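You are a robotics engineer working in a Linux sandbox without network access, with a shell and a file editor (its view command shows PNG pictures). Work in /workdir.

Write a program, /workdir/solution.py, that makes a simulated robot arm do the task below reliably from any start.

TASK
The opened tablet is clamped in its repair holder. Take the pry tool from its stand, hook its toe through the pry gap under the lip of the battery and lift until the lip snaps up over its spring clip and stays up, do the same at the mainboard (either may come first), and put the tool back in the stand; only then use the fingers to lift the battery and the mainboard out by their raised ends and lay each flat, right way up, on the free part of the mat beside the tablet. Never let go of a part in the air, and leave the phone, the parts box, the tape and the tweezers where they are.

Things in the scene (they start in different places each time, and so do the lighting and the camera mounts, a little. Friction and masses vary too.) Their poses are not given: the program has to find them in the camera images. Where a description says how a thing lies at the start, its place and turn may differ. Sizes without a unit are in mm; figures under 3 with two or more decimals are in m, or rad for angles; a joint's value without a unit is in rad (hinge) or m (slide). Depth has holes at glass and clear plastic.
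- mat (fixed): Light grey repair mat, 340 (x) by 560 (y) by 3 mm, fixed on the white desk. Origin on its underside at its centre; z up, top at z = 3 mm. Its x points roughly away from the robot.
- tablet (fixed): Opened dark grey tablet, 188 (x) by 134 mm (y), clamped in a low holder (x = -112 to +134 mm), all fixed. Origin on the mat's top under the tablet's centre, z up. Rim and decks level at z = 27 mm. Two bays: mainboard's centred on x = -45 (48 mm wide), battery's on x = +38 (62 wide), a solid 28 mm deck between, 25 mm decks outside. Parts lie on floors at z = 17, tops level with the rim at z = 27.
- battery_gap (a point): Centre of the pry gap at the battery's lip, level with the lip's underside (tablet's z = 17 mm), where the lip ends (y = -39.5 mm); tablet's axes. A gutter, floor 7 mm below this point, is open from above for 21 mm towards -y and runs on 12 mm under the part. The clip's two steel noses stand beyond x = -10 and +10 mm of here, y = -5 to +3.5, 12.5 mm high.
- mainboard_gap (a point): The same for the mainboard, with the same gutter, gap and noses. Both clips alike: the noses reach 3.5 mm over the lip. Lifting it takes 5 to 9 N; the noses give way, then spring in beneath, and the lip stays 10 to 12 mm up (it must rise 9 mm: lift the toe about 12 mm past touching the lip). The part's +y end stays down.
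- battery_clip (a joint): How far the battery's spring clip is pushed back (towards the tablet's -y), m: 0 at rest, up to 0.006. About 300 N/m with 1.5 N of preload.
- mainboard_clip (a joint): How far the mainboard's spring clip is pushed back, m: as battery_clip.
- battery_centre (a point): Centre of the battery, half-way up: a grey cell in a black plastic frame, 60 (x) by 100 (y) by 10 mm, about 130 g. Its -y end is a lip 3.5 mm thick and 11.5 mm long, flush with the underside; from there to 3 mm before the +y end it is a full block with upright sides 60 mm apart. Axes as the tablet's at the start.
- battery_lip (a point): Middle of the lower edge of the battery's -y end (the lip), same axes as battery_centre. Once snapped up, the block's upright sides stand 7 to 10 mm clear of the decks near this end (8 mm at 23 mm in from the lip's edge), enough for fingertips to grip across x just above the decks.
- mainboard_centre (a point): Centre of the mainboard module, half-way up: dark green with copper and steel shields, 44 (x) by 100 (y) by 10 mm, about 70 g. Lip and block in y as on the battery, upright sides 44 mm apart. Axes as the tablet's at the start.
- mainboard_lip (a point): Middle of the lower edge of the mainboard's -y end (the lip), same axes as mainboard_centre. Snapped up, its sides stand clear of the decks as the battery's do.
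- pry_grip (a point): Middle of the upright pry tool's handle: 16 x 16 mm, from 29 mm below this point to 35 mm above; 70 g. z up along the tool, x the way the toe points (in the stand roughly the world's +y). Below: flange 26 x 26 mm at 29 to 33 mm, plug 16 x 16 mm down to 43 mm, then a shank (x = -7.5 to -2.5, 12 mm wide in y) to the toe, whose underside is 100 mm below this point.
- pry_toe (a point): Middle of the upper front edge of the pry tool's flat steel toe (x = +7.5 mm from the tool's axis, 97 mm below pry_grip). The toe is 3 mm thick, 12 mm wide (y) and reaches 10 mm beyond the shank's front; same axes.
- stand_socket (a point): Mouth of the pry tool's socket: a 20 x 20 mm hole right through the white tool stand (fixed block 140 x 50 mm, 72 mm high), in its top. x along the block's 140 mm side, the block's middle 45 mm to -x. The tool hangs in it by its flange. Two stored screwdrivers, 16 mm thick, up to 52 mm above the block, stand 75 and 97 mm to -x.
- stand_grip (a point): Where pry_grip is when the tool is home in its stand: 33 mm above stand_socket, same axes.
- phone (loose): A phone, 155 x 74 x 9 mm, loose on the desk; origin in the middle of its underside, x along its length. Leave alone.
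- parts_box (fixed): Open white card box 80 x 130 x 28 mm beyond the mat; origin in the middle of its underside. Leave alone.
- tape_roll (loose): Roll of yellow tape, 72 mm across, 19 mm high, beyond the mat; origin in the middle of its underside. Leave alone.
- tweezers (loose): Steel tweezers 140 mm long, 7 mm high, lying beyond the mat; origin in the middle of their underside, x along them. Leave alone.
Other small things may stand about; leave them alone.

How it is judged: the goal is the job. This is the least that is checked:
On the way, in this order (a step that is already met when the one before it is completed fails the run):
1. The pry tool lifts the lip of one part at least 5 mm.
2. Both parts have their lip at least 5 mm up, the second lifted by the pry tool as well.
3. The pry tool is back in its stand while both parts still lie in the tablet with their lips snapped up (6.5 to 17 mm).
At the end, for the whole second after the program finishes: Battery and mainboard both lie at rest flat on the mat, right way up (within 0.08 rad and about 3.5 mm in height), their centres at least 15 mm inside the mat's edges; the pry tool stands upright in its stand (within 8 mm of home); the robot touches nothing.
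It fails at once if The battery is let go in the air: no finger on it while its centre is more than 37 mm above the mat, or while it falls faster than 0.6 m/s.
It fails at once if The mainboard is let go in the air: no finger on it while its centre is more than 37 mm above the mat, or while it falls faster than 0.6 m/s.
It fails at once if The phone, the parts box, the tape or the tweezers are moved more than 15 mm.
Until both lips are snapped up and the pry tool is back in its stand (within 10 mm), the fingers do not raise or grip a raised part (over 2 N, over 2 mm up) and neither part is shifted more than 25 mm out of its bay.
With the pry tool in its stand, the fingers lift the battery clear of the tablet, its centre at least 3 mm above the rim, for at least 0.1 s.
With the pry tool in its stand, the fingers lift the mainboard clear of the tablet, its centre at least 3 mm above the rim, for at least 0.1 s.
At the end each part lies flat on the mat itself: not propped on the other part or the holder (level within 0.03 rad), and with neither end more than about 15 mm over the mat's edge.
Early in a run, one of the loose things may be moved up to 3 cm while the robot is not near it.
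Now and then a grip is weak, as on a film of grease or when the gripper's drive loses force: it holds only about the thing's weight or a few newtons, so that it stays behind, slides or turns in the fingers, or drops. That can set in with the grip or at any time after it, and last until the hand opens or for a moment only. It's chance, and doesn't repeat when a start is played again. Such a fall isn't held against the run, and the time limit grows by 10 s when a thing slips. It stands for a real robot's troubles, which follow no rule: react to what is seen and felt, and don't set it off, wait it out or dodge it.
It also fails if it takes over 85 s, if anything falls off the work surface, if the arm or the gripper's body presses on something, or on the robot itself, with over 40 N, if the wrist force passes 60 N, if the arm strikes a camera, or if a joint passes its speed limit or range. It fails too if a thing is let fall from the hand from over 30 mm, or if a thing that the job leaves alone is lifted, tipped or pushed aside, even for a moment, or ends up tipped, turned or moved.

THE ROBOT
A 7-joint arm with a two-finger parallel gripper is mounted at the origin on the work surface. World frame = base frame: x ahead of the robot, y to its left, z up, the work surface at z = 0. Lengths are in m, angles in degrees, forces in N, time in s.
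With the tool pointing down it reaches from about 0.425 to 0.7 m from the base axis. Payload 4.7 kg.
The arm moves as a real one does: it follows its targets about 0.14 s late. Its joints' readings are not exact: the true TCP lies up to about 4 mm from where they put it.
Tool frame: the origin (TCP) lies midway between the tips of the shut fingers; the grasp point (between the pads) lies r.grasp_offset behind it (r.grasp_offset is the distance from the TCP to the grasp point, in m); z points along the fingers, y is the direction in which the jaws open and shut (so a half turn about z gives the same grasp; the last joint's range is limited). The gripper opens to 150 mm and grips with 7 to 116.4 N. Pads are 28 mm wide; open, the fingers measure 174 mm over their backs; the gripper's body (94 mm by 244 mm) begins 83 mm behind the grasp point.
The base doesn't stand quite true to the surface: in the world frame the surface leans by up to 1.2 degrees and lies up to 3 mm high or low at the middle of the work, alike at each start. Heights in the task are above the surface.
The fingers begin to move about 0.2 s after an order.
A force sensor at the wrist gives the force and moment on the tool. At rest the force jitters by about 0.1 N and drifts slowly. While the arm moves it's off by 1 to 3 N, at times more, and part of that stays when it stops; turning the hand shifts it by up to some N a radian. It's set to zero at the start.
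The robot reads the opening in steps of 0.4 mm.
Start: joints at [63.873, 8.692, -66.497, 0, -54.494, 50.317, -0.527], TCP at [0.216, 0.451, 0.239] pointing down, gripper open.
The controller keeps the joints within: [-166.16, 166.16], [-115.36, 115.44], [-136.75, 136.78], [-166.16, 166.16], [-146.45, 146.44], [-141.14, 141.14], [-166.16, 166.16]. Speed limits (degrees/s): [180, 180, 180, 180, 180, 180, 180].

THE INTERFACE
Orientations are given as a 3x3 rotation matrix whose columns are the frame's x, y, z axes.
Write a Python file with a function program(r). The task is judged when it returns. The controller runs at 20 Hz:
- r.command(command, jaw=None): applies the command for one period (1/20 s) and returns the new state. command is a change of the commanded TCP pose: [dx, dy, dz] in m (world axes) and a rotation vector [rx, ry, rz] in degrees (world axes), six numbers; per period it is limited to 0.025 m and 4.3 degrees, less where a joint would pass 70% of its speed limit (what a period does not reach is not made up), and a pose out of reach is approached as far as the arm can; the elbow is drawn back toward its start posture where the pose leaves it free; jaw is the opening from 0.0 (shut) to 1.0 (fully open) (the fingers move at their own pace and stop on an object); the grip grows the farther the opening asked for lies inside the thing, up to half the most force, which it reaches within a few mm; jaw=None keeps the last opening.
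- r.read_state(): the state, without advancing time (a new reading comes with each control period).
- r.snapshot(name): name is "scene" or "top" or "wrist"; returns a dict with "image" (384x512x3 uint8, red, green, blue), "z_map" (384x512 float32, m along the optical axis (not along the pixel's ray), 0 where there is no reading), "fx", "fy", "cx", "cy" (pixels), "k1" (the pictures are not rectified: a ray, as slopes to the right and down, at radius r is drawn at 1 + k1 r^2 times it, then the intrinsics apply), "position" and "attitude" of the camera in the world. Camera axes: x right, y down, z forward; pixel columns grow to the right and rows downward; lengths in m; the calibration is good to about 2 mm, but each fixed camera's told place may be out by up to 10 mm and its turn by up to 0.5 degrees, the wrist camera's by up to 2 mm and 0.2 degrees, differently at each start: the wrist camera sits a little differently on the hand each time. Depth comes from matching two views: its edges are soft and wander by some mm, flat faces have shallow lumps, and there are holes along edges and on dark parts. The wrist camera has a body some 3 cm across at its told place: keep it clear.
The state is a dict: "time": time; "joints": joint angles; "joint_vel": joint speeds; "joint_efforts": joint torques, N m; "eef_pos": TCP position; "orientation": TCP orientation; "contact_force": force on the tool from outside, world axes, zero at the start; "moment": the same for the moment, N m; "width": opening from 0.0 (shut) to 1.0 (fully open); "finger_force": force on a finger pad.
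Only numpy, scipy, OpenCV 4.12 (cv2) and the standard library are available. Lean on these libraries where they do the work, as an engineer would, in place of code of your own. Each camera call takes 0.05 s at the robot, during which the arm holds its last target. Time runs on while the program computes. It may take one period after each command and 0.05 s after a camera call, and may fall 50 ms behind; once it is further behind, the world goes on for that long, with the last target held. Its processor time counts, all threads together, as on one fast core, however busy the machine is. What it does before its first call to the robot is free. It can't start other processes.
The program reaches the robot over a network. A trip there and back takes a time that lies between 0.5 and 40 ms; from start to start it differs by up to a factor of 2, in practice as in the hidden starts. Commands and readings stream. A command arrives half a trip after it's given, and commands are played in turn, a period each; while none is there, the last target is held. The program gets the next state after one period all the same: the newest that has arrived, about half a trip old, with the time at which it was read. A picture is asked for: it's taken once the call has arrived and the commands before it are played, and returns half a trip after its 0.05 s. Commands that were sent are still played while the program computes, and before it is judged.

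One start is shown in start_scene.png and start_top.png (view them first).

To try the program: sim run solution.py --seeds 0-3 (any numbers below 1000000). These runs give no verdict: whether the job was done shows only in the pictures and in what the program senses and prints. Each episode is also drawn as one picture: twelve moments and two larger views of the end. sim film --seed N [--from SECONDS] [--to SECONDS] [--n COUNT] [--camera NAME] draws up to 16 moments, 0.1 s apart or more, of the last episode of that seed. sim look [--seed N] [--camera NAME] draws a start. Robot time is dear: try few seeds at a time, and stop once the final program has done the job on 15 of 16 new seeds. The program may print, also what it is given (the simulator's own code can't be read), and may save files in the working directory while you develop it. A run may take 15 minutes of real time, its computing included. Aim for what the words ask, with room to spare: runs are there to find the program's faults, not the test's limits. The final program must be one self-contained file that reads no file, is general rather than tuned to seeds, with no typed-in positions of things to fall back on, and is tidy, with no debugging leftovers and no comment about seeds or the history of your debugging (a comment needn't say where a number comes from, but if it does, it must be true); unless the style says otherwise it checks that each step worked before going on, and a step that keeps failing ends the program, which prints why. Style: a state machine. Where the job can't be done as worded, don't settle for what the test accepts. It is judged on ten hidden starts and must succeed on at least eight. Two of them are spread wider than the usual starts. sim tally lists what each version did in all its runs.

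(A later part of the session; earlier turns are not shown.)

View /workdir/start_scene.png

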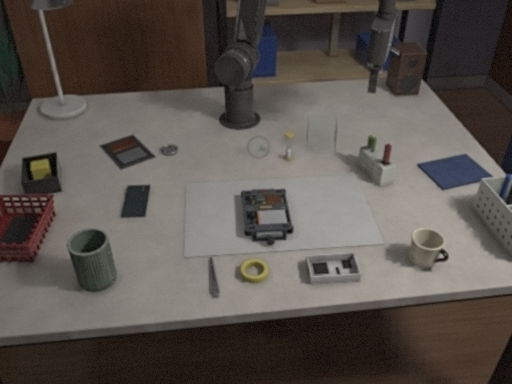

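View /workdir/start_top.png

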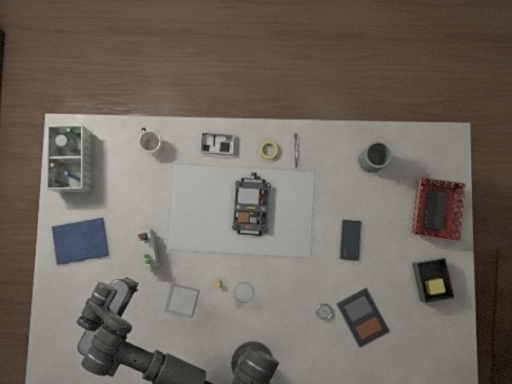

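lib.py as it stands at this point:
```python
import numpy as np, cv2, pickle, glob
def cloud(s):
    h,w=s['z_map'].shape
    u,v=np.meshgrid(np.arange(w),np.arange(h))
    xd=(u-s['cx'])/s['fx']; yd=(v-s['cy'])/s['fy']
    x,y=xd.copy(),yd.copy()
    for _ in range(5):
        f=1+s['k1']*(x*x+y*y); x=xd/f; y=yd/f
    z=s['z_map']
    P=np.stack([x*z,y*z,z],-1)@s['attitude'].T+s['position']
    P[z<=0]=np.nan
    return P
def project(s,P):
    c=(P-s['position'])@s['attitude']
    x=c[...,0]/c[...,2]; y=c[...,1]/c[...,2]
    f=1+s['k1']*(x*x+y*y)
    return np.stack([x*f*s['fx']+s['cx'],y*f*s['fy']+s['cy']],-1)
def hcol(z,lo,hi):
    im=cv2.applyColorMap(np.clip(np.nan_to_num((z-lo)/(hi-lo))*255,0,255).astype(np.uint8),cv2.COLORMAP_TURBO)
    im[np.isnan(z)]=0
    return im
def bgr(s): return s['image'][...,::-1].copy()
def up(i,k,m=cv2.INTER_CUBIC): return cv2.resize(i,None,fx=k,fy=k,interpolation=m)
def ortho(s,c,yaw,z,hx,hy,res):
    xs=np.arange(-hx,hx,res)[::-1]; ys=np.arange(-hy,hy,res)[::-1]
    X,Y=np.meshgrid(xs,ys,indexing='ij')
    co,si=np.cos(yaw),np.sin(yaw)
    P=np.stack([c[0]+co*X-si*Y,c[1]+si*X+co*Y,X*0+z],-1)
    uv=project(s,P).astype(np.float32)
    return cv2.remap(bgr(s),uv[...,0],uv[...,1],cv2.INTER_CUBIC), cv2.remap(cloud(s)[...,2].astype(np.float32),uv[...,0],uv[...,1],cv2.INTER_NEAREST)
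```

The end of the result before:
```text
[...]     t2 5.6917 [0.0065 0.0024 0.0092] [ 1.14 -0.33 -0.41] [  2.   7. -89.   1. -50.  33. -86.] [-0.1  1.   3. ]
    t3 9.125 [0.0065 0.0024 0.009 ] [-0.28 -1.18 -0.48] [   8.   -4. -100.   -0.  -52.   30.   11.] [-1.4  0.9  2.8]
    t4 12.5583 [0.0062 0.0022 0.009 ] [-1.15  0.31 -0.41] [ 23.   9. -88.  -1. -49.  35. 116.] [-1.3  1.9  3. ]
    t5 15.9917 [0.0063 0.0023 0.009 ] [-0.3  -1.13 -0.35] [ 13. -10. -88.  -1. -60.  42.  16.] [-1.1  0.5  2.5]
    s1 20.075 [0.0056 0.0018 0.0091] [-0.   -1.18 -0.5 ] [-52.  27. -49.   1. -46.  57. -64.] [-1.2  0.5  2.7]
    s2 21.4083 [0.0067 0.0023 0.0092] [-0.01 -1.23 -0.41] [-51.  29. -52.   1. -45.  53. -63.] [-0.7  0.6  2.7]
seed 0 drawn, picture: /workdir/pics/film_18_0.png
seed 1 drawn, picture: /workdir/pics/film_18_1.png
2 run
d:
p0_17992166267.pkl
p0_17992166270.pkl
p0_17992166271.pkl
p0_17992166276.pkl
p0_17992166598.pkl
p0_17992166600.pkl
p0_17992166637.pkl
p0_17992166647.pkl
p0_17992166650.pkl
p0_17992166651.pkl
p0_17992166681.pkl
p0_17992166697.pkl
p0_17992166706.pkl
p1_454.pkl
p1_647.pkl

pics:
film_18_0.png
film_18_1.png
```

```bash
cd /workdir; python3 - <<'E'
from lib import *
np.set_printoptions(precision=4,suppress=True,linewidth=200)
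o=pickle.load(open('d/p1_454.pkl','rb'))
for p,R,s in o['log'][:14]: print(round(s['time'],2),s['eef_pos'],s['contact_force'].round(2))
i0=[i for i,l in enumerate(o['log']) if l[2]['time']>5.2][0]
for p,R,s in o['log'][i0:i0+36]: print(round(s['time'],2),p,(s['eef_pos']-p-[.0063,.0022,.009])*1000,s['contact_force'].round(2))
print([(round(s['time'],2),round(s['width']*150,1),round(s['finger_force'],1)) for p,R,s in o['log'][-30:]])
ims=[np.hstack([bgr(o[k]),hcol(cloud(o[k])[...,2],-.01,.04 if k[0]=='t' else .15)]) for k in 't1 t2 t3 t4 t5 s1 s2'.split()]
ims.append(ims[0]*0)
cv2.imwrite('a.png',np.vstack([np.hstack(ims[i:i+2]) for i in range(0,8,2)]))
E
```

View /workdir/a.png

```text
0.03 [0.2098 0.4489 0.2305] [-0.38 -0.09  3.27]
0.08 [0.2099 0.4494 0.2309] [-0.53  1.4   4.69]
0.13 [0.2099 0.449  0.2296] [-0.35  0.83  0.49]
0.18 [0.2098 0.4492 0.2304] [-0.44  1.21  3.57]
0.23 [0.2101 0.4495 0.2308] [0.46 0.73 4.29]
0.28 [0.2098 0.449  0.2297] [-0.06  0.53  0.95]
0.33 [0.2099 0.4492 0.2303] [-0.43  0.51  3.22]
0.38 [0.2101 0.4495 0.2307] [-0.04  0.93  4.01]
0.43 [0.2098 0.4491 0.2298] [-0.61  0.88  1.06]
0.48 [0.21   0.4493 0.2303] [0.2  1.19 2.98]
0.62 [0.2099 0.4492 0.23  ] [-0.28  0.75  1.77]
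0.67 [0.21   0.4495 0.2307] [-0.29  1.2   3.87]
0.72 [0.21   0.4492 0.2301] [-0.03  0.61  1.84]
0.77 [0.21   0.4491 0.23  ] [-1.09  1.36  1.72]
5.24 [0.4717 0.025  0.07  ] [0.4556 0.1865 1.1815] [0.06 1.54 2.68]
5.29 [0.4717 0.025  0.07  ] [0.4722 0.2098 0.909 ] [-0.15  1.12  2.94]
5.34 [0.4717 0.025  0.07  ] [0.4154 0.2378 0.7216] [0.01 1.18 2.91]
5.39 [0.4717 0.025  0.07  ] [0.356  0.2388 0.5877] [-0.09  1.21  2.82]
5.44 [0.4717 0.025  0.07  ] [0.3049 0.2388 0.4875] [0.19 1.11 3.16]
5.49 [0.4717 0.025  0.07  ] [0.2438 0.234  0.3957] [0.22 1.1  2.89]
5.54 [0.4717 0.025  0.07  ] [0.2076 0.2381 0.3202] [0.32 1.25 3.25]
5.59 [0.4717 0.025  0.07  ] [0.1885 0.2217 0.2621] [0.13 1.21 2.97]
5.64 [0.4717 0.025  0.07  ] [0.174  0.2338 0.2097] [0.12 1.17 2.85]
5.69 [0.4717 0.025  0.07  ] [0.1728 0.2322 0.1751] [-0.08  0.96  3.04]
5.83 [0.4716 0.025  0.07  ] [0.2519 0.2005 0.1103] [0.05 0.81 3.21]
5.88 [0.4714 0.0251 0.07  ] [0.426  0.1168 0.0883] [-0.15  0.92  3.01]
5.92 [0.4711 0.0253 0.07  ] [ 0.7005 -0.0275  0.0499] [-0.14  1.15  2.88]
5.97 [0.4707 0.0255 0.07  ] [ 0.9872 -0.2403 -0.0725] [-0.51  1.03  3.06]
6.03 [0.4702 0.0257 0.07  ] [ 1.2035 -0.521  -0.3415] [0.05 0.89 2.92]
6.08 [0.4696 0.0261 0.07  ] [ 1.357  -0.7384 -0.7635] [0.43 0.47 3.61]
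6.12 [0.4688 0.0264 0.07  ] [ 1.4406 -0.8163 -1.3223] [0.27 1.35 2.83]
6.17 [0.4679 0.0269 0.07  ] [ 1.5149 -0.9574 -2.0447] [-0.56  0.84  2.98]
6.22 [0.467  0.0273 0.07  ] [ 1.8502 -1.0717 -2.5094] [-0.24  1.67  2.55]
6.28 [0.4659 0.0279 0.07  ] [ 2.5633 -1.1567 -2.3411] [-0.01  0.98  3.23]
6.33 [0.4647 0.0285 0.07  ] [ 3.3181 -1.2497 -2.2078] [-0.14  0.81  2.33]
6.38 [0.4635 0.0291 0.07  ] [ 3.8339 -1.3195 -2.1999] [-0.59  1.29  2.53]
6.42 [0.4621 0.0298 0.07  ] [ 4.4342 -1.3698 -2.1603] [0.88 1.52 3.1 ]
6.47 [0.4607 0.0305 0.07  ] [ 5.0958 -1.4014 -2.0799] [0.75 0.53 2.09]
6.53 [0.4592 0.0312 0.07  ] [ 5.764  -1.3963 -2.0049] [0.48 0.38 2.83]
6.58 [0.4576 0.032  0.07  ] [ 6.3234 -1.377  -1.9341] [-0.38  1.27  3.37]
6.62 [0.4559 0.0329 0.07  ] [ 6.4788 -1.3468 -1.9042] [0.46 0.84 2.55]
6.67 [0.4542 0.0337 0.07  ] [ 6.6333 -1.2661 -1.9193] [-0.58  0.05  2.77]
6.72 [0.4524 0.0346 0.07  ] [ 6.8526 -1.1904 -1.8995] [-0.32 -0.4   3.35]
6.78 [0.4506 0.0355 0.07  ] [ 7.0707 -1.0542 -1.8575] [-0.62  1.05  2.28]
6.83 [0.4487 0.0365 0.07  ] [ 7.2299 -0.8959 -1.836 ] [-0.42  0.94  1.69]
6.88 [0.4468 0.0374 0.07  ] [ 7.3622 -0.7018 -1.814 ] [0.68 0.59 2.87]
6.92 [0.4448 0.0384 0.07  ] [ 7.4951 -0.4763 -1.7749] [-1.27  1.17  2.6 ]
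6.97 [0.4428 0.0394 0.07  ] [ 7.5864 -0.3735 -1.7605] [-1.01  1.28  3.06]
7.03 [0.4409 0.0404 0.07  ] [ 7.6789 -0.5337 -1.7313] [-0.51  0.42  2.96]
7.08 [0.4388 0.0414 0.07  ] [ 7.76   -0.6093 -1.7086] [-0.26  0.88  3.89]
[(19.88, 37.5, 0.0), (19.93, 37.5, 0.0), (19.98, 37.5, 0.0), (20.02, 37.5, 0.0), (20.07, 37.5, 0.0), (20.21, 37.5, 0.0), (20.26, 37.5, 0.0), (20.31, 37.5, 0.0), (20.36, 37.5, 0.0), (20.41, 36.8, 0.0), (20.46, 30.2, 0.0), (20.51, 20.8, 0.0), (20.56, 10.2, 0.0), (20.61, 3.6, 0.0), (20.66, 1.1, 0.0), (20.71, 0.4, 0.0), (20.76, 0.4, 0.0), (20.81, 0.4, 0.0), (20.86, 0.4, 0.0), (20.91, 0.4, 0.0), (20.96, 0.4, 0.0), (21.01, 0.4, 0.0), (21.06, 0.4, 0.0), (21.11, 0.4, 0.0), (21.16, 0.4, 0.0), (21.21, 0.4, 0.0), (21.26, 0.4, 0.0), (21.31, 0.4, 0.0), (21.36, 0.4, 0.0), (21.41, 0.4, 0.0)]
```

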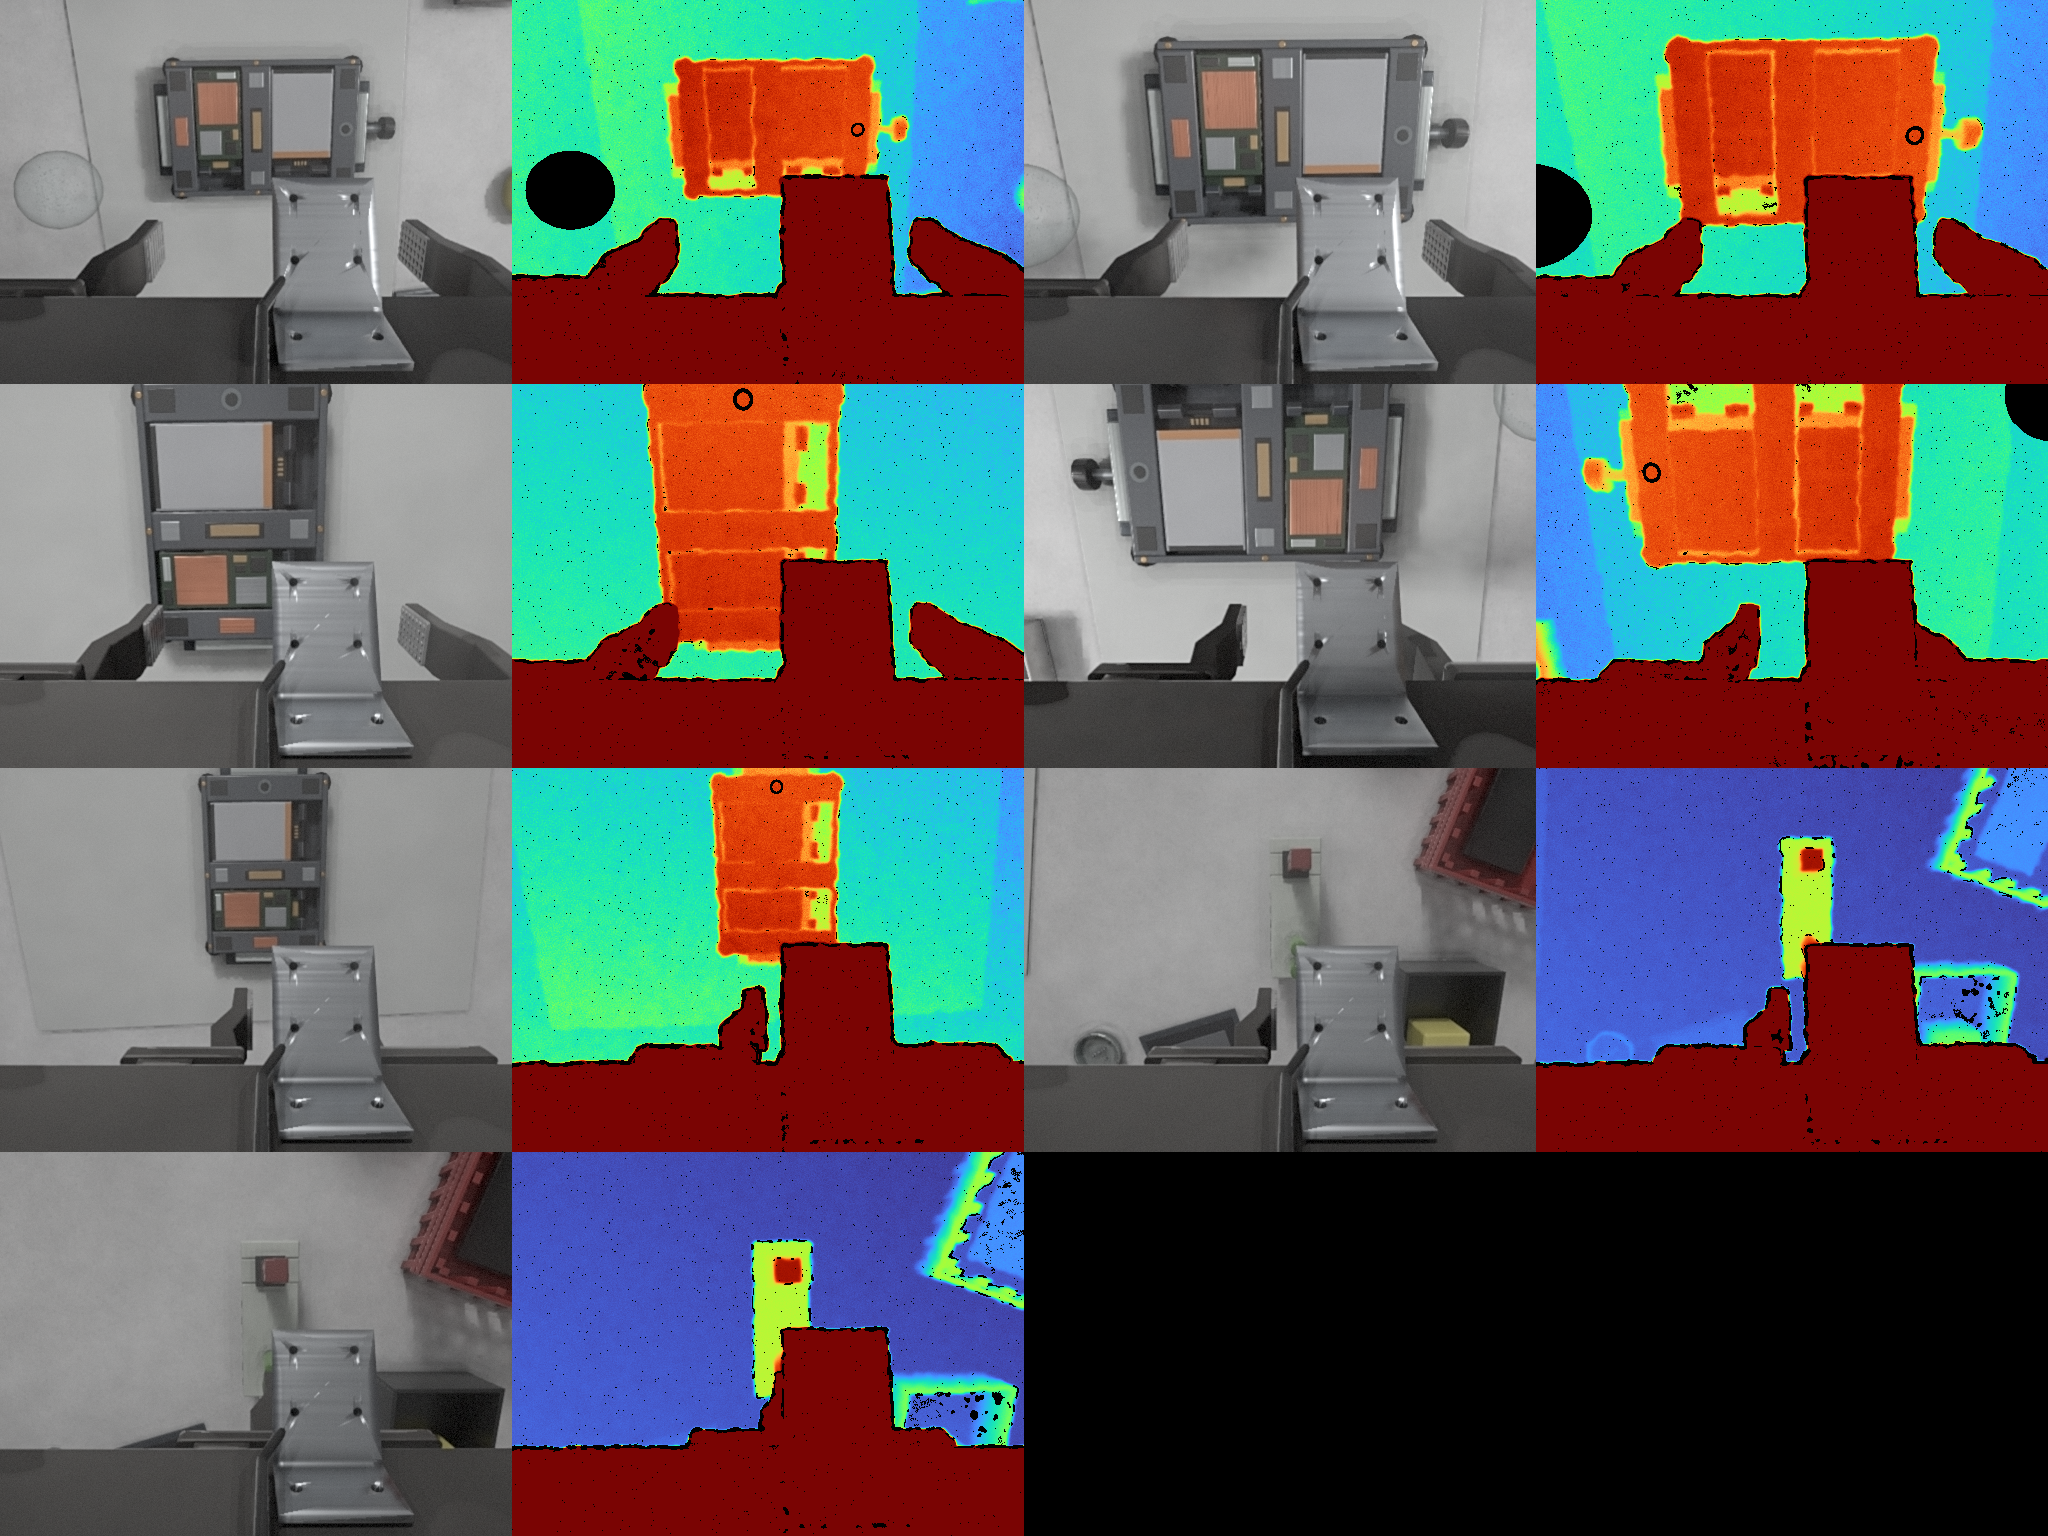

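```bash
cd /workdir; python3 - <<'E'
from lib import *
np.set_printoptions(precision=1,suppress=True,linewidth=200)
o=pickle.load(open('d/p1_454.pkl','rb'))
L=o['log']
for i in range(10,100,4): print(round(L[i][2]['time'],2),(L[i][2]['eef_pos']-L[i-3][0])*1000,(L[i][2]['eef_pos']-L[i-2][0])*1000,L[i][2]['contact_force'])
rows=[]
for f,k in (('454','t2'),('647','t4')):
    o=pickle.load(open('d/p1_%s.pkl'%f,'rb'))
    P=cloud(o[k]); z=np.nanmedian(P[60:140,200:330,2]); print(z*1000)
    a,h=ortho(o[k],o['T'][1],o['T'][2],z,.11,.08,.0003)
    rows.append(np.hstack([a,hcol(h,z-.02,z+.005)]))
cv2.imwrite('a.png',np.hstack(rows))
rows=[]
for f in ('454','647'):
    o=pickle.load(open('d/p1_%s.pkl'%f,'rb'))
    s=o['s2'];h=hcol(cloud(s)[...,2],0,.15)
    s1=o['t1'];h1=hcol(s1['z_map'],.15,.25)
    rows.append(np.hstack([up(bgr(s)[60:180,200:320],4),up(h[60:180,200:320],4),up(bgr(s1)[200:296,100:196],5),up(bgr(s1)[200:296,380:476],5)]))
cv2.imwrite('b.png',np.vstack(rows))
E
```

View /workdir/a.png

View /workdir/b.png

View /workdir/pics/film_18_1.png

```text
0.62 [0.2 0.6 0.6] [0.2 0.6 0.6] [-0.3  0.8  1.8]
0.82 [0.6 1.5 1.6] [-0.4  3.   1.9] [-0.6  1.9  1.9]
1.02 [4.2 4.3 7.8] [1.8 8.3 8.5] [-0.3  0.6  3.5]
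1.22 [5.4 4.1 9.1] [ 1.6 10.3 10.1] [-0.5  1.3  2.7]
1.42 [5.3 4.7 9.5] [ 0.3 12.9 10.8] [0.5 1.2 2.6]
1.62 [5.4 5.3 9.8] [-0.6 14.9 11.4] [-1.5  3.   1.5]
1.82 [ 5.5  5.4 10.1] [-1.1 16.2 11.8] [0.1 2.4 3.7]
2.02 [ 4.9  4.4 10.2] [-2.1 15.7 12.1] [-0.6  1.1  2.2]
2.22 [ 3.1  2.5 10.2] [-3.9 13.9 12.1] [1.3 1.4 1.5]
2.42 [ 0.5  1.7 11.7] [-6.2 12.7 13.5] [-0.6 -0.7  4. ]
2.62 [-0.6  1.9 11.4] [-6.7 11.9 13. ] [1.2 1.3 4.9]
2.82 [-4.6  1.2  7.3] [-9.9  9.7  8.7] [-0.8  0.2  3.9]
3.02 [-3.9  1.2  7.3] [-8.1  7.9  8.4] [0.3 0.7 2.2]
3.22 [-2.3 -1.1  7.2] [-5.1  3.4  7.9] [1.2 1.2 2. ]
3.42 [ 1.2 -1.9  8.1] [-0.2  0.3  8.5] [ 1.2 -0.1  3.6]
3.62 [4.4 1.2 8.7] [4.4 1.2 8.7] [0.6 0.8 2.2]
3.82 [5.8 1.9 8.9] [5.8 1.9 8.9] [0.4 1.4 2.3]
4.02 [6.1 2.  9. ] [6.1 2.  9. ] [-0.1  1.1  2.5]
4.29 [6.3 2.  9. ] [6.3 2.  9. ] [-0.1  1.4  2.5]
4.49 [ 8.3  2.1 12.2] [ 8.3  2.1 16.9] [-0.1  1.5  5.1]
4.69 [ 7.8  2.1 12.8] [ 7.8  2.1 22. ] [ 0.8 -0.3  2.1]
4.89 [ 7.2  2.  13.9] [ 7.2  2.  21.5] [0.3 0.8 1.8]
5.09 [ 6.2  2.1 12.4] [ 6.2  2.1 13.3] [-0.4  1.3  2. ]
33.020576164428384
29.256443107161967
```

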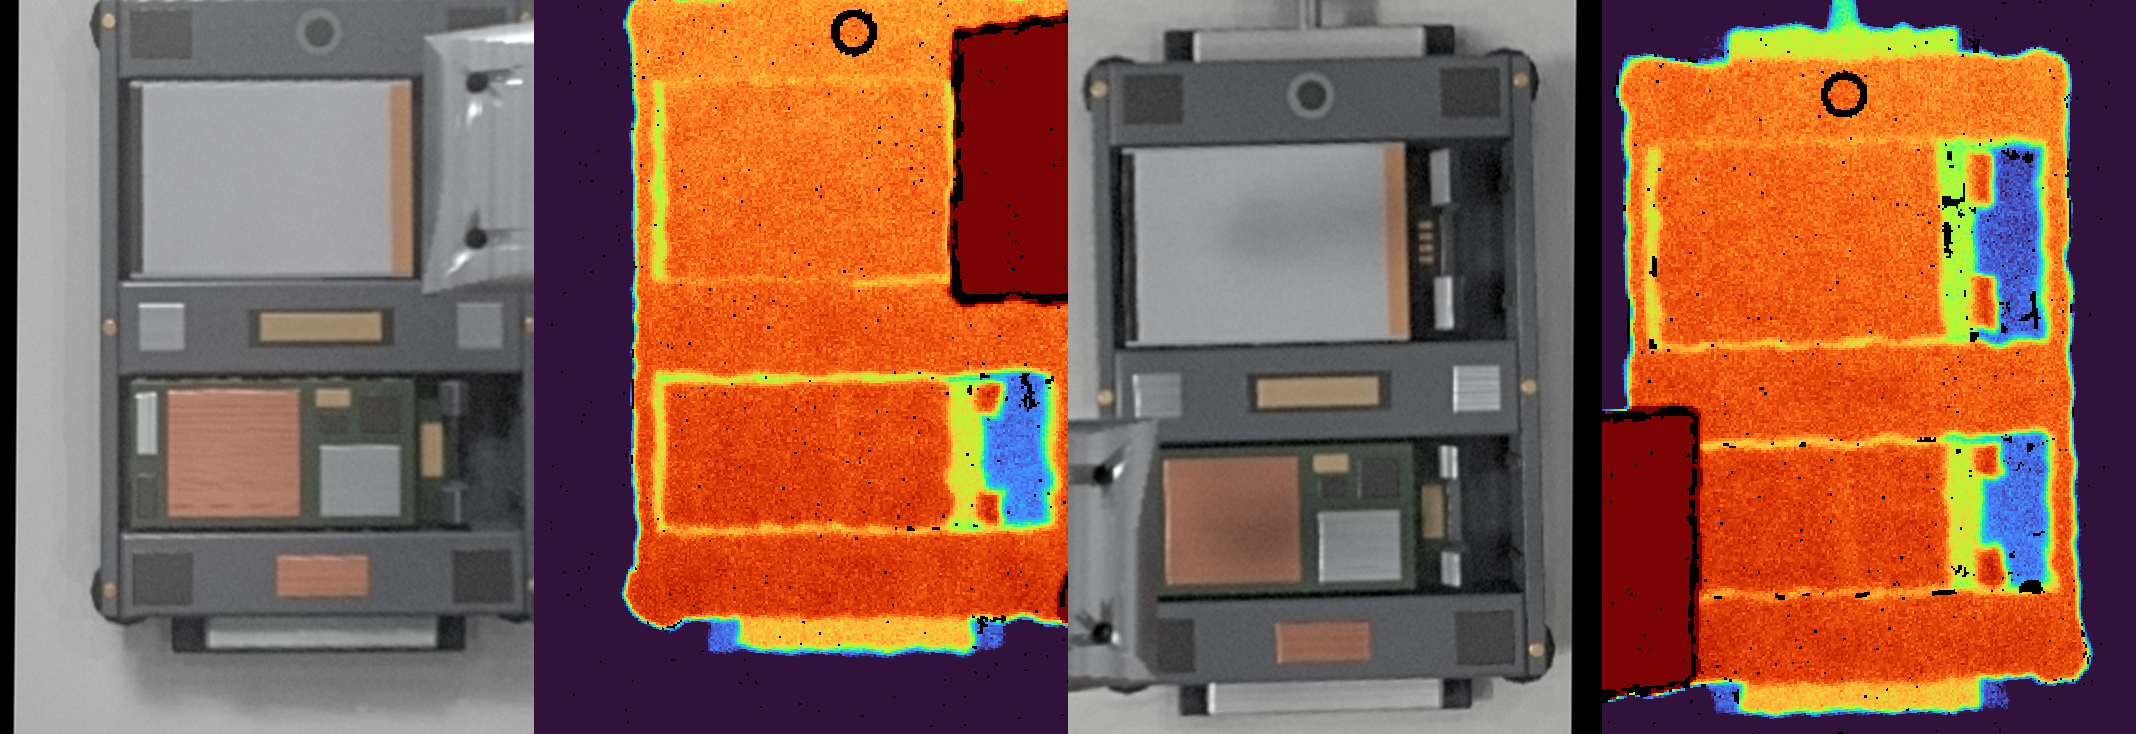

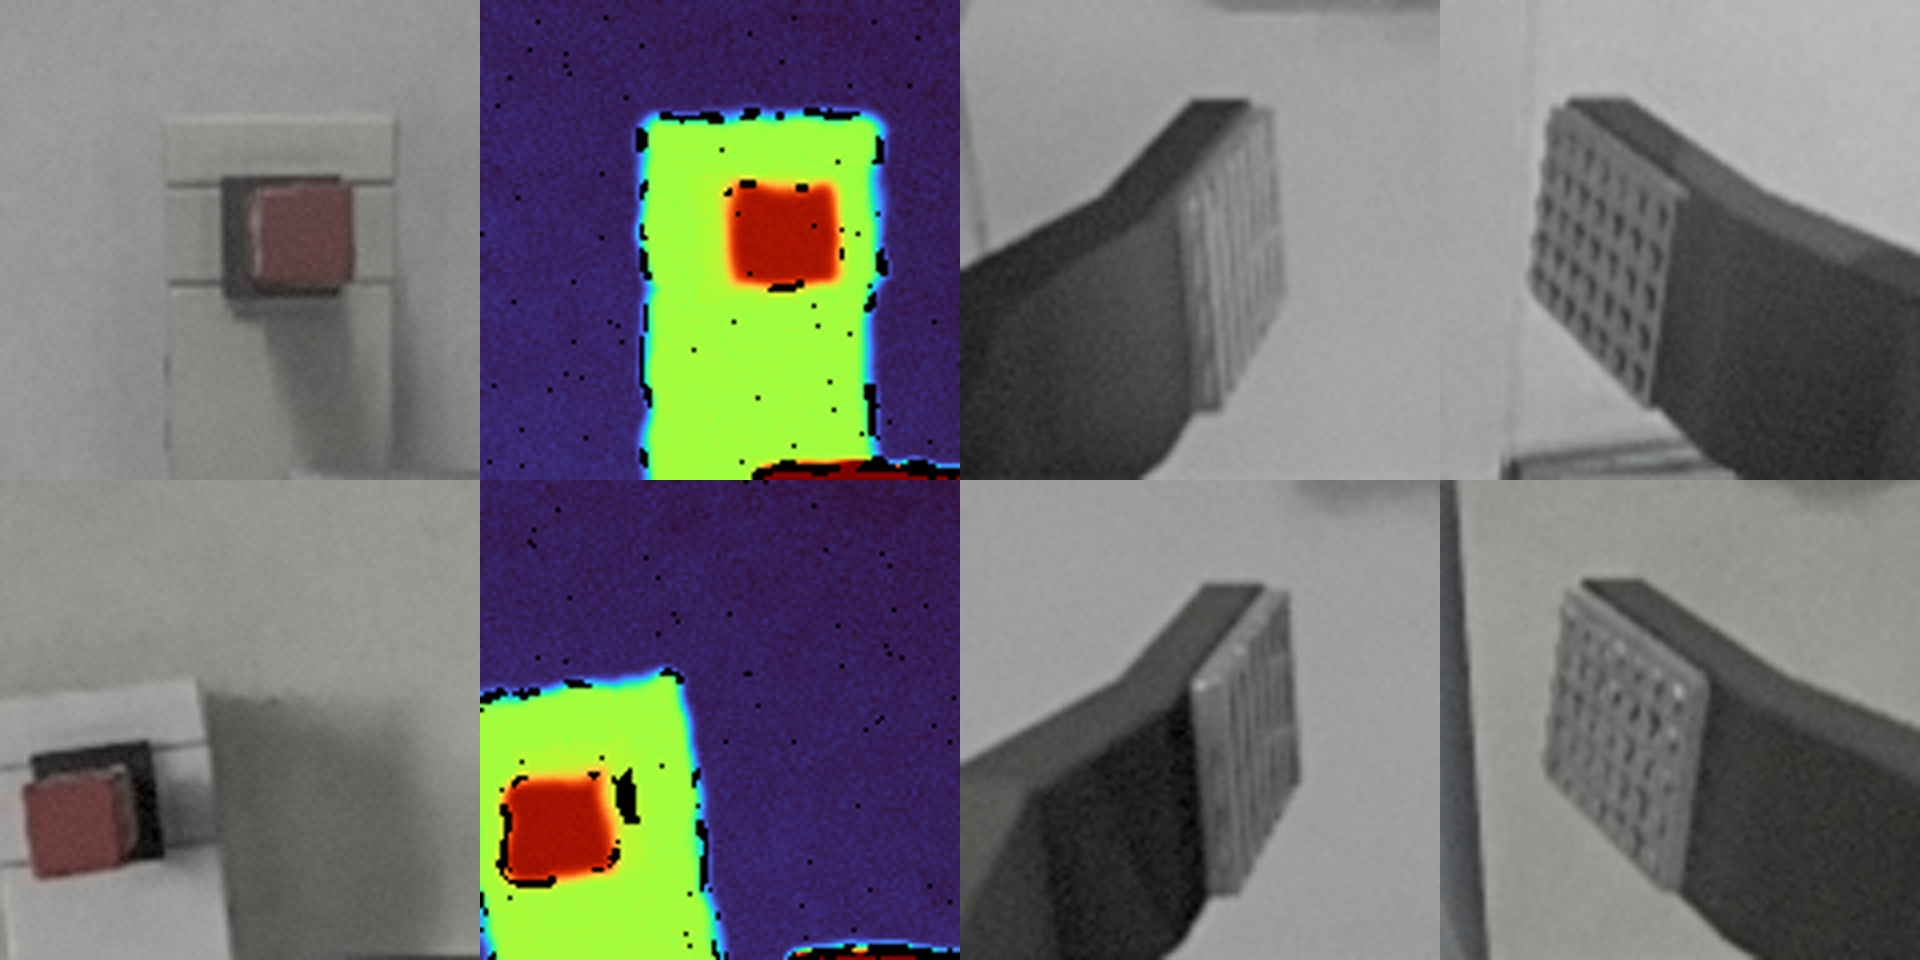

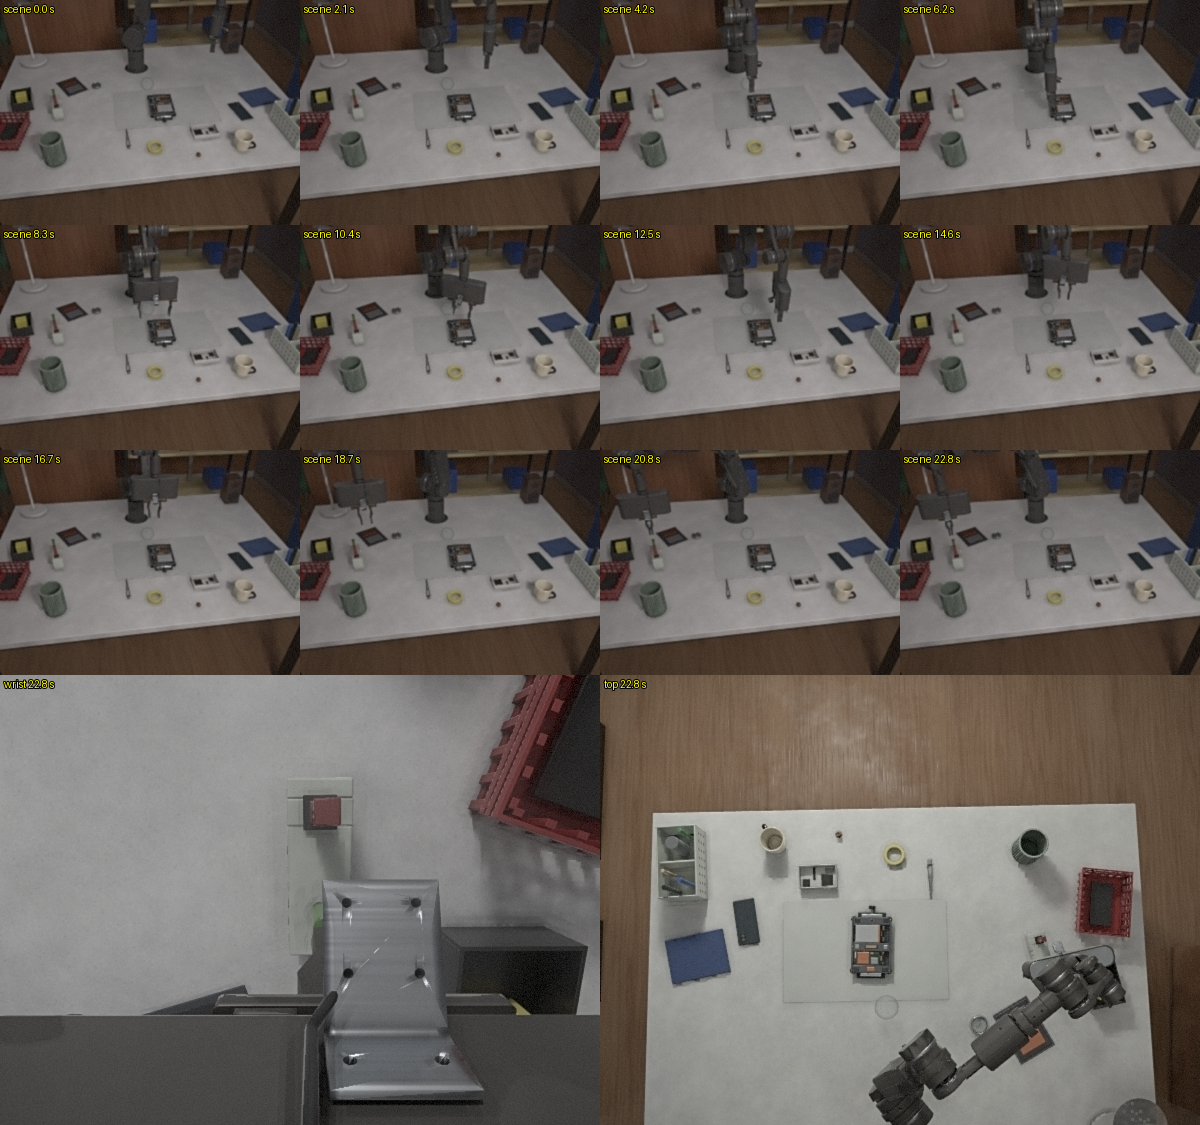

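```bash
cd /workdir; cat > t2.py <<'E'
from lib import *
from scipy import ndimage
np.set_printoptions(precision=2,suppress=True,linewidth=200)
o=pickle.load(open('d/p1_454.pkl','rb'))
for k in ('t1','t2','t3','s1'):
    w=o[k];s=w['s']; t=s['orientation'].T@(w['position']-s['eef_pos']);Rc=s['orientation'].T@w['attitude']; print(t*1000)
def pads(w):
    w=dict(w,position=t,attitude=Rc); P=cloud(w)*1000
    out=[]
    for sg in (1,-1):
        m=(abs(P[...,0])<8)&(P[...,2]>-20)&(P[...,2]<-5)&(abs(P[...,1]*sg-75)<8)
        out+=[np.median(P[m][:,1]),P[m][:,1].std(),m.sum()]
    g=w['image'].mean(2)
    # image: inner silhouette edges
    e=[]
    for (a,b,sg) in ((150,180,1),(385,412,-1)):
        d=np.gradient(g[228:256,a:b].mean(0))*sg; i=d[1:-1].argmax()+1
        e.append(a+i+.5*(d[i-1]-d[i+1])/(d[i-1]-2*d[i]+d[i+1]))
    return np.r_[out,(out[0]+out[3])/2,(out[0]-out[3]),e,-(np.mean(e)-w['cx'])/w['fx']*216+t[1]*1000]
for f in sorted(glob.glob('d/p0*')): print(pads(pickle.load(open(f,'rb'))['wrist']))
for f in ('454','647'):
    o=pickle.load(open('d/p1_%s.pkl'%f,'rb')); print()
    for k in ('t1','t2','t3'): print(pads(o[k]))
ims=[]
for f in ('454','647'):
    o=pickle.load(open('d/p1_%s.pkl'%f,'rb'))
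    for k in ('t5','t1'):
        P=cloud(o[k]); m=(P[...,2]<.018)
        Q=P[m]
        for th in (.01,.003,.002,.001):
            c=np.linalg.lstsq(np.c_[Q[:,:2],Q[:,0]*0+1],Q[:,2],rcond=None)[0]
            h=P[...,2]-P[...,:2]@c[:2]-c[2]; Q=P[abs(h)<th]
        print(np.degrees(c[:2]),(c[2]+c[0]*.55)*1000)
        ims.append(hcol(h,-.005,.003))
cv2.imwrite('a.png',np.hstack(ims))
E
python3 t2.py
```

View /workdir/a.png

```text
[ -80.35   19.65 -202.51]
[ -80.34   19.65 -202.48]
[ -80.33   19.66 -202.5 ]
[ -80.33   19.63 -202.5 ]
[ 75.57   0.33 139.   -73.82   0.38 256.     0.88 149.39 163.79 399.03   0.58]
[ 74.42   0.39 133.   -75.35   0.47 265.    -0.46 149.77 166.64 402.03  -1.31]
[ 74.88   0.54 137.   -75.3    0.6  268.    -0.21 150.18 165.81 401.5   -0.87]
[ 74.01   0.29 146.   -75.66   0.6  266.    -0.83 149.67 167.01 401.37  -1.21]
[ 74.21   0.38 116.   -76.09   0.48 292.    -0.94 150.31 166.3  403.13  -1.55]
[ 74.91   0.43 152.   -75.37   0.58 316.    -0.23 150.28 166.9  399.92  -0.71]
[ 75.29   0.46 152.   -74.87   0.42 285.     0.21 150.17 165.04 400.11  -0.17]
[ 73.63   0.65 140.   -76.43   0.54 287.    -1.4  150.07 167.44 402.72  -1.78]
[ 75.91   0.35 153.   -74.15   0.6  315.     0.88 150.07 164.33 398.1    0.7 ]
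[ 73.17   0.4  134.   -75.49   0.57 259.    -1.16 148.65 167.69 401.96  -1.62]
[ 75.     0.48 146.   -75.17   0.54 251.    -0.08 150.17 165.17 401.5   -0.66]
[ 73.59   0.43 126.   -77.08   0.38 267.    -1.74 150.67 167.7  403.46  -2.1 ]
[ 76.99   0.36 118.   -73.77   0.47 258.     1.61 150.76 162.66 398.96   0.96]

[ 75.68   0.38 147.   -73.51   0.42 259.     1.08 149.18 163.82 399.18   0.52]
[ 75.26   0.46 129.   -73.56   0.47 279.     0.85 148.82 163.73 399.1    0.57]
[ 75.65   0.37 138.   -73.53   0.41 256.     1.06 149.18 162.99 399.08   0.82]

[ 74.15   0.41 127.   -75.31   0.6  246.    -0.58 149.46 166.54 402.04  -1.28]
[ 74.24   0.33 118.   -75.56   0.48 248.    -0.66 149.8  166.64 402.04  -1.31]
[ 74.01   0.3  124.   -75.3    0.49 252.    -0.65 149.3  166.11 402.14  -1.17]
[-0.82  0.36] 4.237213147295461
[-1.34  0.31] 2.9053232456721245
[-0.81  0.37] 4.695923146543188
[-9.83 13.45] 31.559795672158884
```

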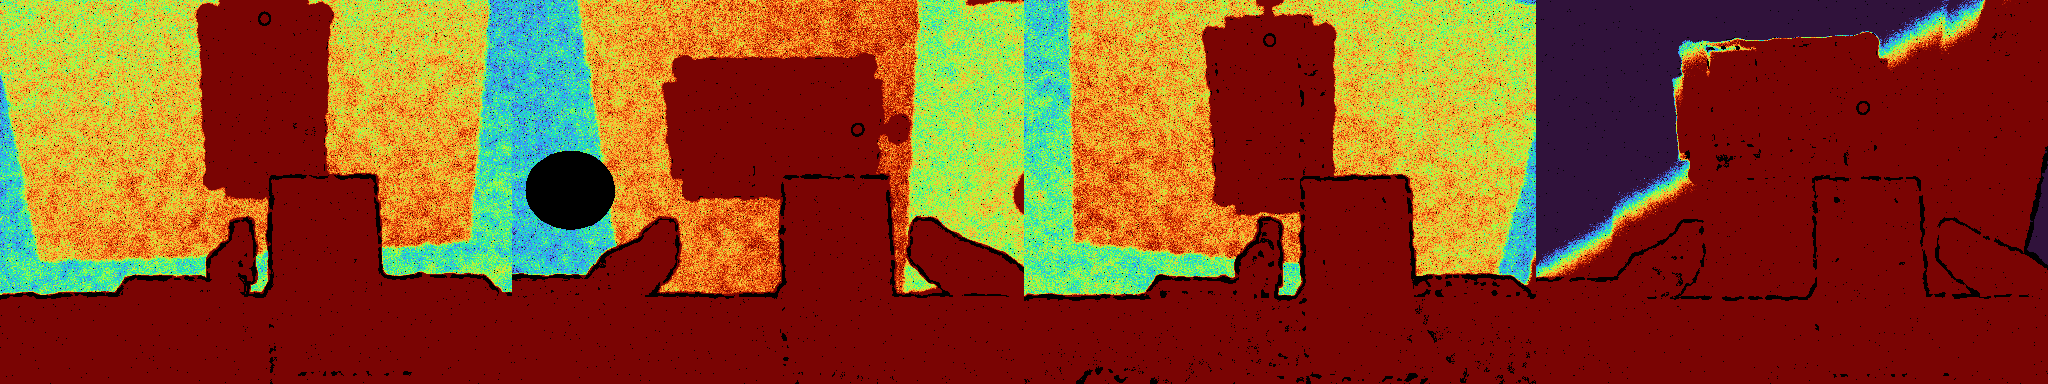

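```bash
cd /workdir; cat > t3.py <<'E'
from lib import *
from scipy import ndimage,optimize
import time
np.set_printoptions(precision=2,suppress=True,linewidth=200)
def plane(Q,ths):
    k=np.ones(len(Q),bool);A=np.c_[Q[:,:2],np.ones(len(Q))]
    for th in ths:
        c=np.linalg.lstsq(A[k],Q[k,2],rcond=None)[0]; k=abs(A@c-Q[:,2])<th
    return c
RES=.0005
xs=np.arange(-.13,.13,RES);ys=np.arange(-.11,.11,RES);MX,MY=np.meshgrid(xs,ys,indexing='ij')
M=((abs(MX)<.094)&(abs(MY)<.067)).astype(np.float32)
for x,w in ((-.045,.048),(.038,.062)): M[(abs(MX-x)<w/2)&(MY>-.0605)&(MY<-.028)]=0
USE=((abs(MX)<.080)&(abs(MY)<.085)&~((MY>-.045)&(MY<-.033)))|((abs(MX)<.11)&(abs(MY)>.04)&(abs(MY)<.052))
def fit(w,c,yaw):
    P=cloud(w); d=np.linalg.norm(P[...,:2]-c,axis=2)
    Q=P[(d<.06)&(P[...,2]<.06)]; Q=Q[abs(Q[:,2]-np.median(Q[:,2]))<.004]
    pl=plane(Q,(.002,.001,.001))
    m=(d<.15)&(P[...,2]<.045); Q=P[m]; h=Q[:,2]-Q[:,:2]@pl[:2]-pl[2]
    ray=Q-w['position']; q=(Q-ray*(h/ray[:,2])[:,None])[:,:2]
    val=np.clip(1+(h+.002)/.003,0,1)
    par=np.r_[c,yaw]
    def loc(p,q): 
        co,si=np.cos(p[2]),np.sin(p[2]); return (q-p[:2])@np.array([[co,-si],[si,co]])
    def samp(I,l): return ndimage.map_coordinates(I,[(l[:,0]-xs[0])/RES,(l[:,1]-ys[0])/RES],order=1)
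    for sg,st in ((.006,9),(.002,3),(.001,1)):
        I=cv2.GaussianBlur(M,(0,0),sg/RES); l=loc(par,q); s=samp(I,l)
        k=np.flatnonzero((samp(USE.astype(np.float32),l)>.5)&(s>.001)&(s<.999))[::st]
        r=optimize.least_squares(lambda p:samp(I,loc(p,q[k]))-val[k],par,x_scale=[1,1,10],diff_step=None,max_nfev=12); par=r.x
    # colour check
    z=pl@np.r_[par[:2],1]
    a,_=ortho(w,par[:2],par[2],z,.11,.08,.00025); f=a.astype(float); o=(f[...,2]-f[...,0])/(f.sum(2)+30)
    X,Y=np.meshgrid(np.arange(-.11,.11,.00025)[::-1],np.arange(-.08,.08,.00025)[::-1],indexing='ij')
    k=(abs(X+.007)<.009)&(abs(Y)<.028)&(o>.07); k2=(abs(X+.082)<.010)&(abs(Y)<.028)&(o>.07)
    k3=(abs(X-.038)<.034)&(abs(Y+.024)<.01)&(o>.07)
    print(par[:2]*1000,np.degrees(par[2]).round(2),(z*1000).round(1),np.degrees(pl[:2]),'rms',np.sqrt(np.mean(r.fun**2)).round(2),'gold',np.r_[X[k].mean(),Y[k].mean()]*1000,'cu',np.r_[X[k2].mean(),Y[k2].mean()]*1000,'str',np.r_[X[k3].mean(),Y[k3].mean()]*1000)
for f in ('454','647'):
    o=pickle.load(open('d/p1_%s.pkl'%f,'rb')); print(o['T'][1:3])
    for k in ('t1','t2','t3','t4','t5'):
        t=time.time();fit(o[k],o['T'][1],o['T'][2])
print(time.time()-t)
E
python3 t3.py
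```

```text
(array([0.45, 0.11]), np.float64(-0.03761155861159554))
[473.38  88.36] -2.55 33.5 [-1.11  0.11] rms 0.38 gold [-7.83  0.42] cu [-82.21  -0.3 ] str [ 37.03 -24.57]
[473.85  88.04] -2.36 33.0 [-1.17  0.12] rms 0.32 gold [-8.01 -0.11] cu [-82.69  -0.08] str [ 36.54 -24.03]
[472.59  91.29] -1.38 32.6 [-1.18  0.29] rms 0.34 gold [-6.95 -0.32] cu [-81.32   0.6 ] str [ 37.75 -26.04]
[475.53  90.53] -2.11 32.2 [-1.06  0.24] rms 0.31 gold [-7.68 -0.33] cu [-82.14  -0.46] str [ 37.23 -25.46]
[471.66  92.75] -1.39 33.0 [-1.14  0.23] rms 0.4 gold [-6.14 -1.33] cu [-80.17   0.5 ] str [ 38.62 -26.78]
(array([ 0.65, -0.04]), np.float64(0.05898539588522925))
[648.16 -35.04] 4.64 30.8 [-1.27  0.3 ] rms 0.38 gold [-7.1   0.03] cu [-82.16   0.41] str [ 37.77 -25.99]
[648.79 -35.26] 4.34 30.4 [-1.28  0.29] rms 0.32 gold [-7.46  0.05] cu [-82.63  -0.07] str [ 37.43 -25.54]
[646.14 -34.04] 5.01 30.3 [-1.15  0.53] rms 0.32 gold [-6.86 -0.17] cu [-82.05   0.69] str [ 37.73 -26.09]
[647.54 -31.02] 4.25 29.5 [-0.95  0.43] rms 0.3 gold [-7.74 -0.95] cu [-82.73  -1.75] str [ 37.06 -26.6 ]
[645.13 -32.36] 5.21 30.5 [-1.04  0.57] rms 0.41 gold [-6.03 -0.66] cu [-80.98   0.34] str [ 38.19 -27.21]
0.12715482711791992
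```

```bash
cd /workdir; python3 - <<'E'
s=open('t3.py').read()
a=s.index("    for sg,st in");b=s.index("    # colour check")
s=s[:a]+'''    def box(l,cx,cy,hx,hy): return np.maximum(abs(l[:,0]-cx)-hx,abs(l[:,1]-cy)-hy)
    def sdf(l): return np.maximum.reduce([box(l,0,0,.094,.067),-box(l,-.045,-.04425,.024,.01625),-box(l,.038,-.04425,.031,.01625)])
    par=np.r_[par,0]
    val=np.clip(1+(h+.0025)/.002,0,1)
    for sg,st in ((.005,9),(.002,3),(.0008,1)):
        l=loc(par,q); s=sdf(l)
        k=np.flatnonzero((samp(USE.astype(np.float32),l)>.5)&(abs(s)<4*sg))[::st]
        def f(p):
            l=loc(p,q[k]); blk=(abs(l[:,1]+.028)<.005)&((abs(l[:,0]+.045)<.02)|(abs(l[:,0]-.038)<.027))
            return .5-.5*np.tanh((sdf(l)-p[3]*~blk)/sg)-val[k]
        r=optimize.least_squares(f,par,x_scale=[1,1,10,1],max_nfev=12); par=r.x
    print('%.1f'%(par[3]*1000),end=' ')
'''+s[b:]
open('t4.py','w').write(s)
E
python3 t4.py
```

```text
(array([0.45, 0.11]), np.float64(-0.03761155861159554))
-1.7 [472.82  89.04] -2.33 33.5 [-1.11  0.11] rms 0.3 gold [-7.22 -0.2 ] cu [-81.62  -0.65] str [ 37.49 -25.35]
-1.0 [473.09  88.38] -2.03 33.0 [-1.17  0.12] rms 0.29 gold [-7.24 -0.35] cu [-81.92   0.08] str [ 37.14 -24.56]
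-1.1 [472.51  91.35] -1.6 32.6 [-1.18  0.29] rms 0.3 gold [-6.88 -0.37] cu [-81.25   0.23] str [ 37.92 -25.96]
-0.8 [475.25  90.51] -1.94 32.2 [-1.06  0.24] rms 0.3 gold [-7.39 -0.23] cu [-81.86  -0.18] str [ 37.5  -25.51]
-1.6 [471.8  92.8] -1.46 33.0 [-1.14  0.23] rms 0.33 gold [-6.31 -1.35] cu [-80.31   0.37] str [ 38.52 -26.79]
(array([ 0.65, -0.04]), np.float64(0.05898539588522925))
-1.3 [648.19 -34.86] 4.67 30.8 [-1.27  0.3 ] rms 0.33 gold [-7.14 -0.14] cu [-82.18   0.27] str [ 37.7  -26.19]
-1.1 [648.43 -35.1 ] 4.5 30.4 [-1.28  0.29] rms 0.28 gold [-7.1  -0.13] cu [-82.28  -0.02] str [ 37.7  -25.82]
-1.0 [646.06 -33.96] 4.86 30.3 [-1.15  0.53] rms 0.27 gold [-6.78 -0.26] cu [-81.95   0.41] str [ 37.84 -26.07]
-0.7 [647.37 -31.29] 4.35 29.5 [-0.95  0.43] rms 0.29 gold [-7.55 -0.69] cu [-82.54  -1.3 ] str [ 37.22 -26.42]
-1.6 [645.33 -32.26] 4.88 30.5 [-1.04  0.57] rms 0.32 gold [-6.23 -0.74] cu [-81.18  -0.22] str [ 38.19 -27.09]
0.13179540634155273
```

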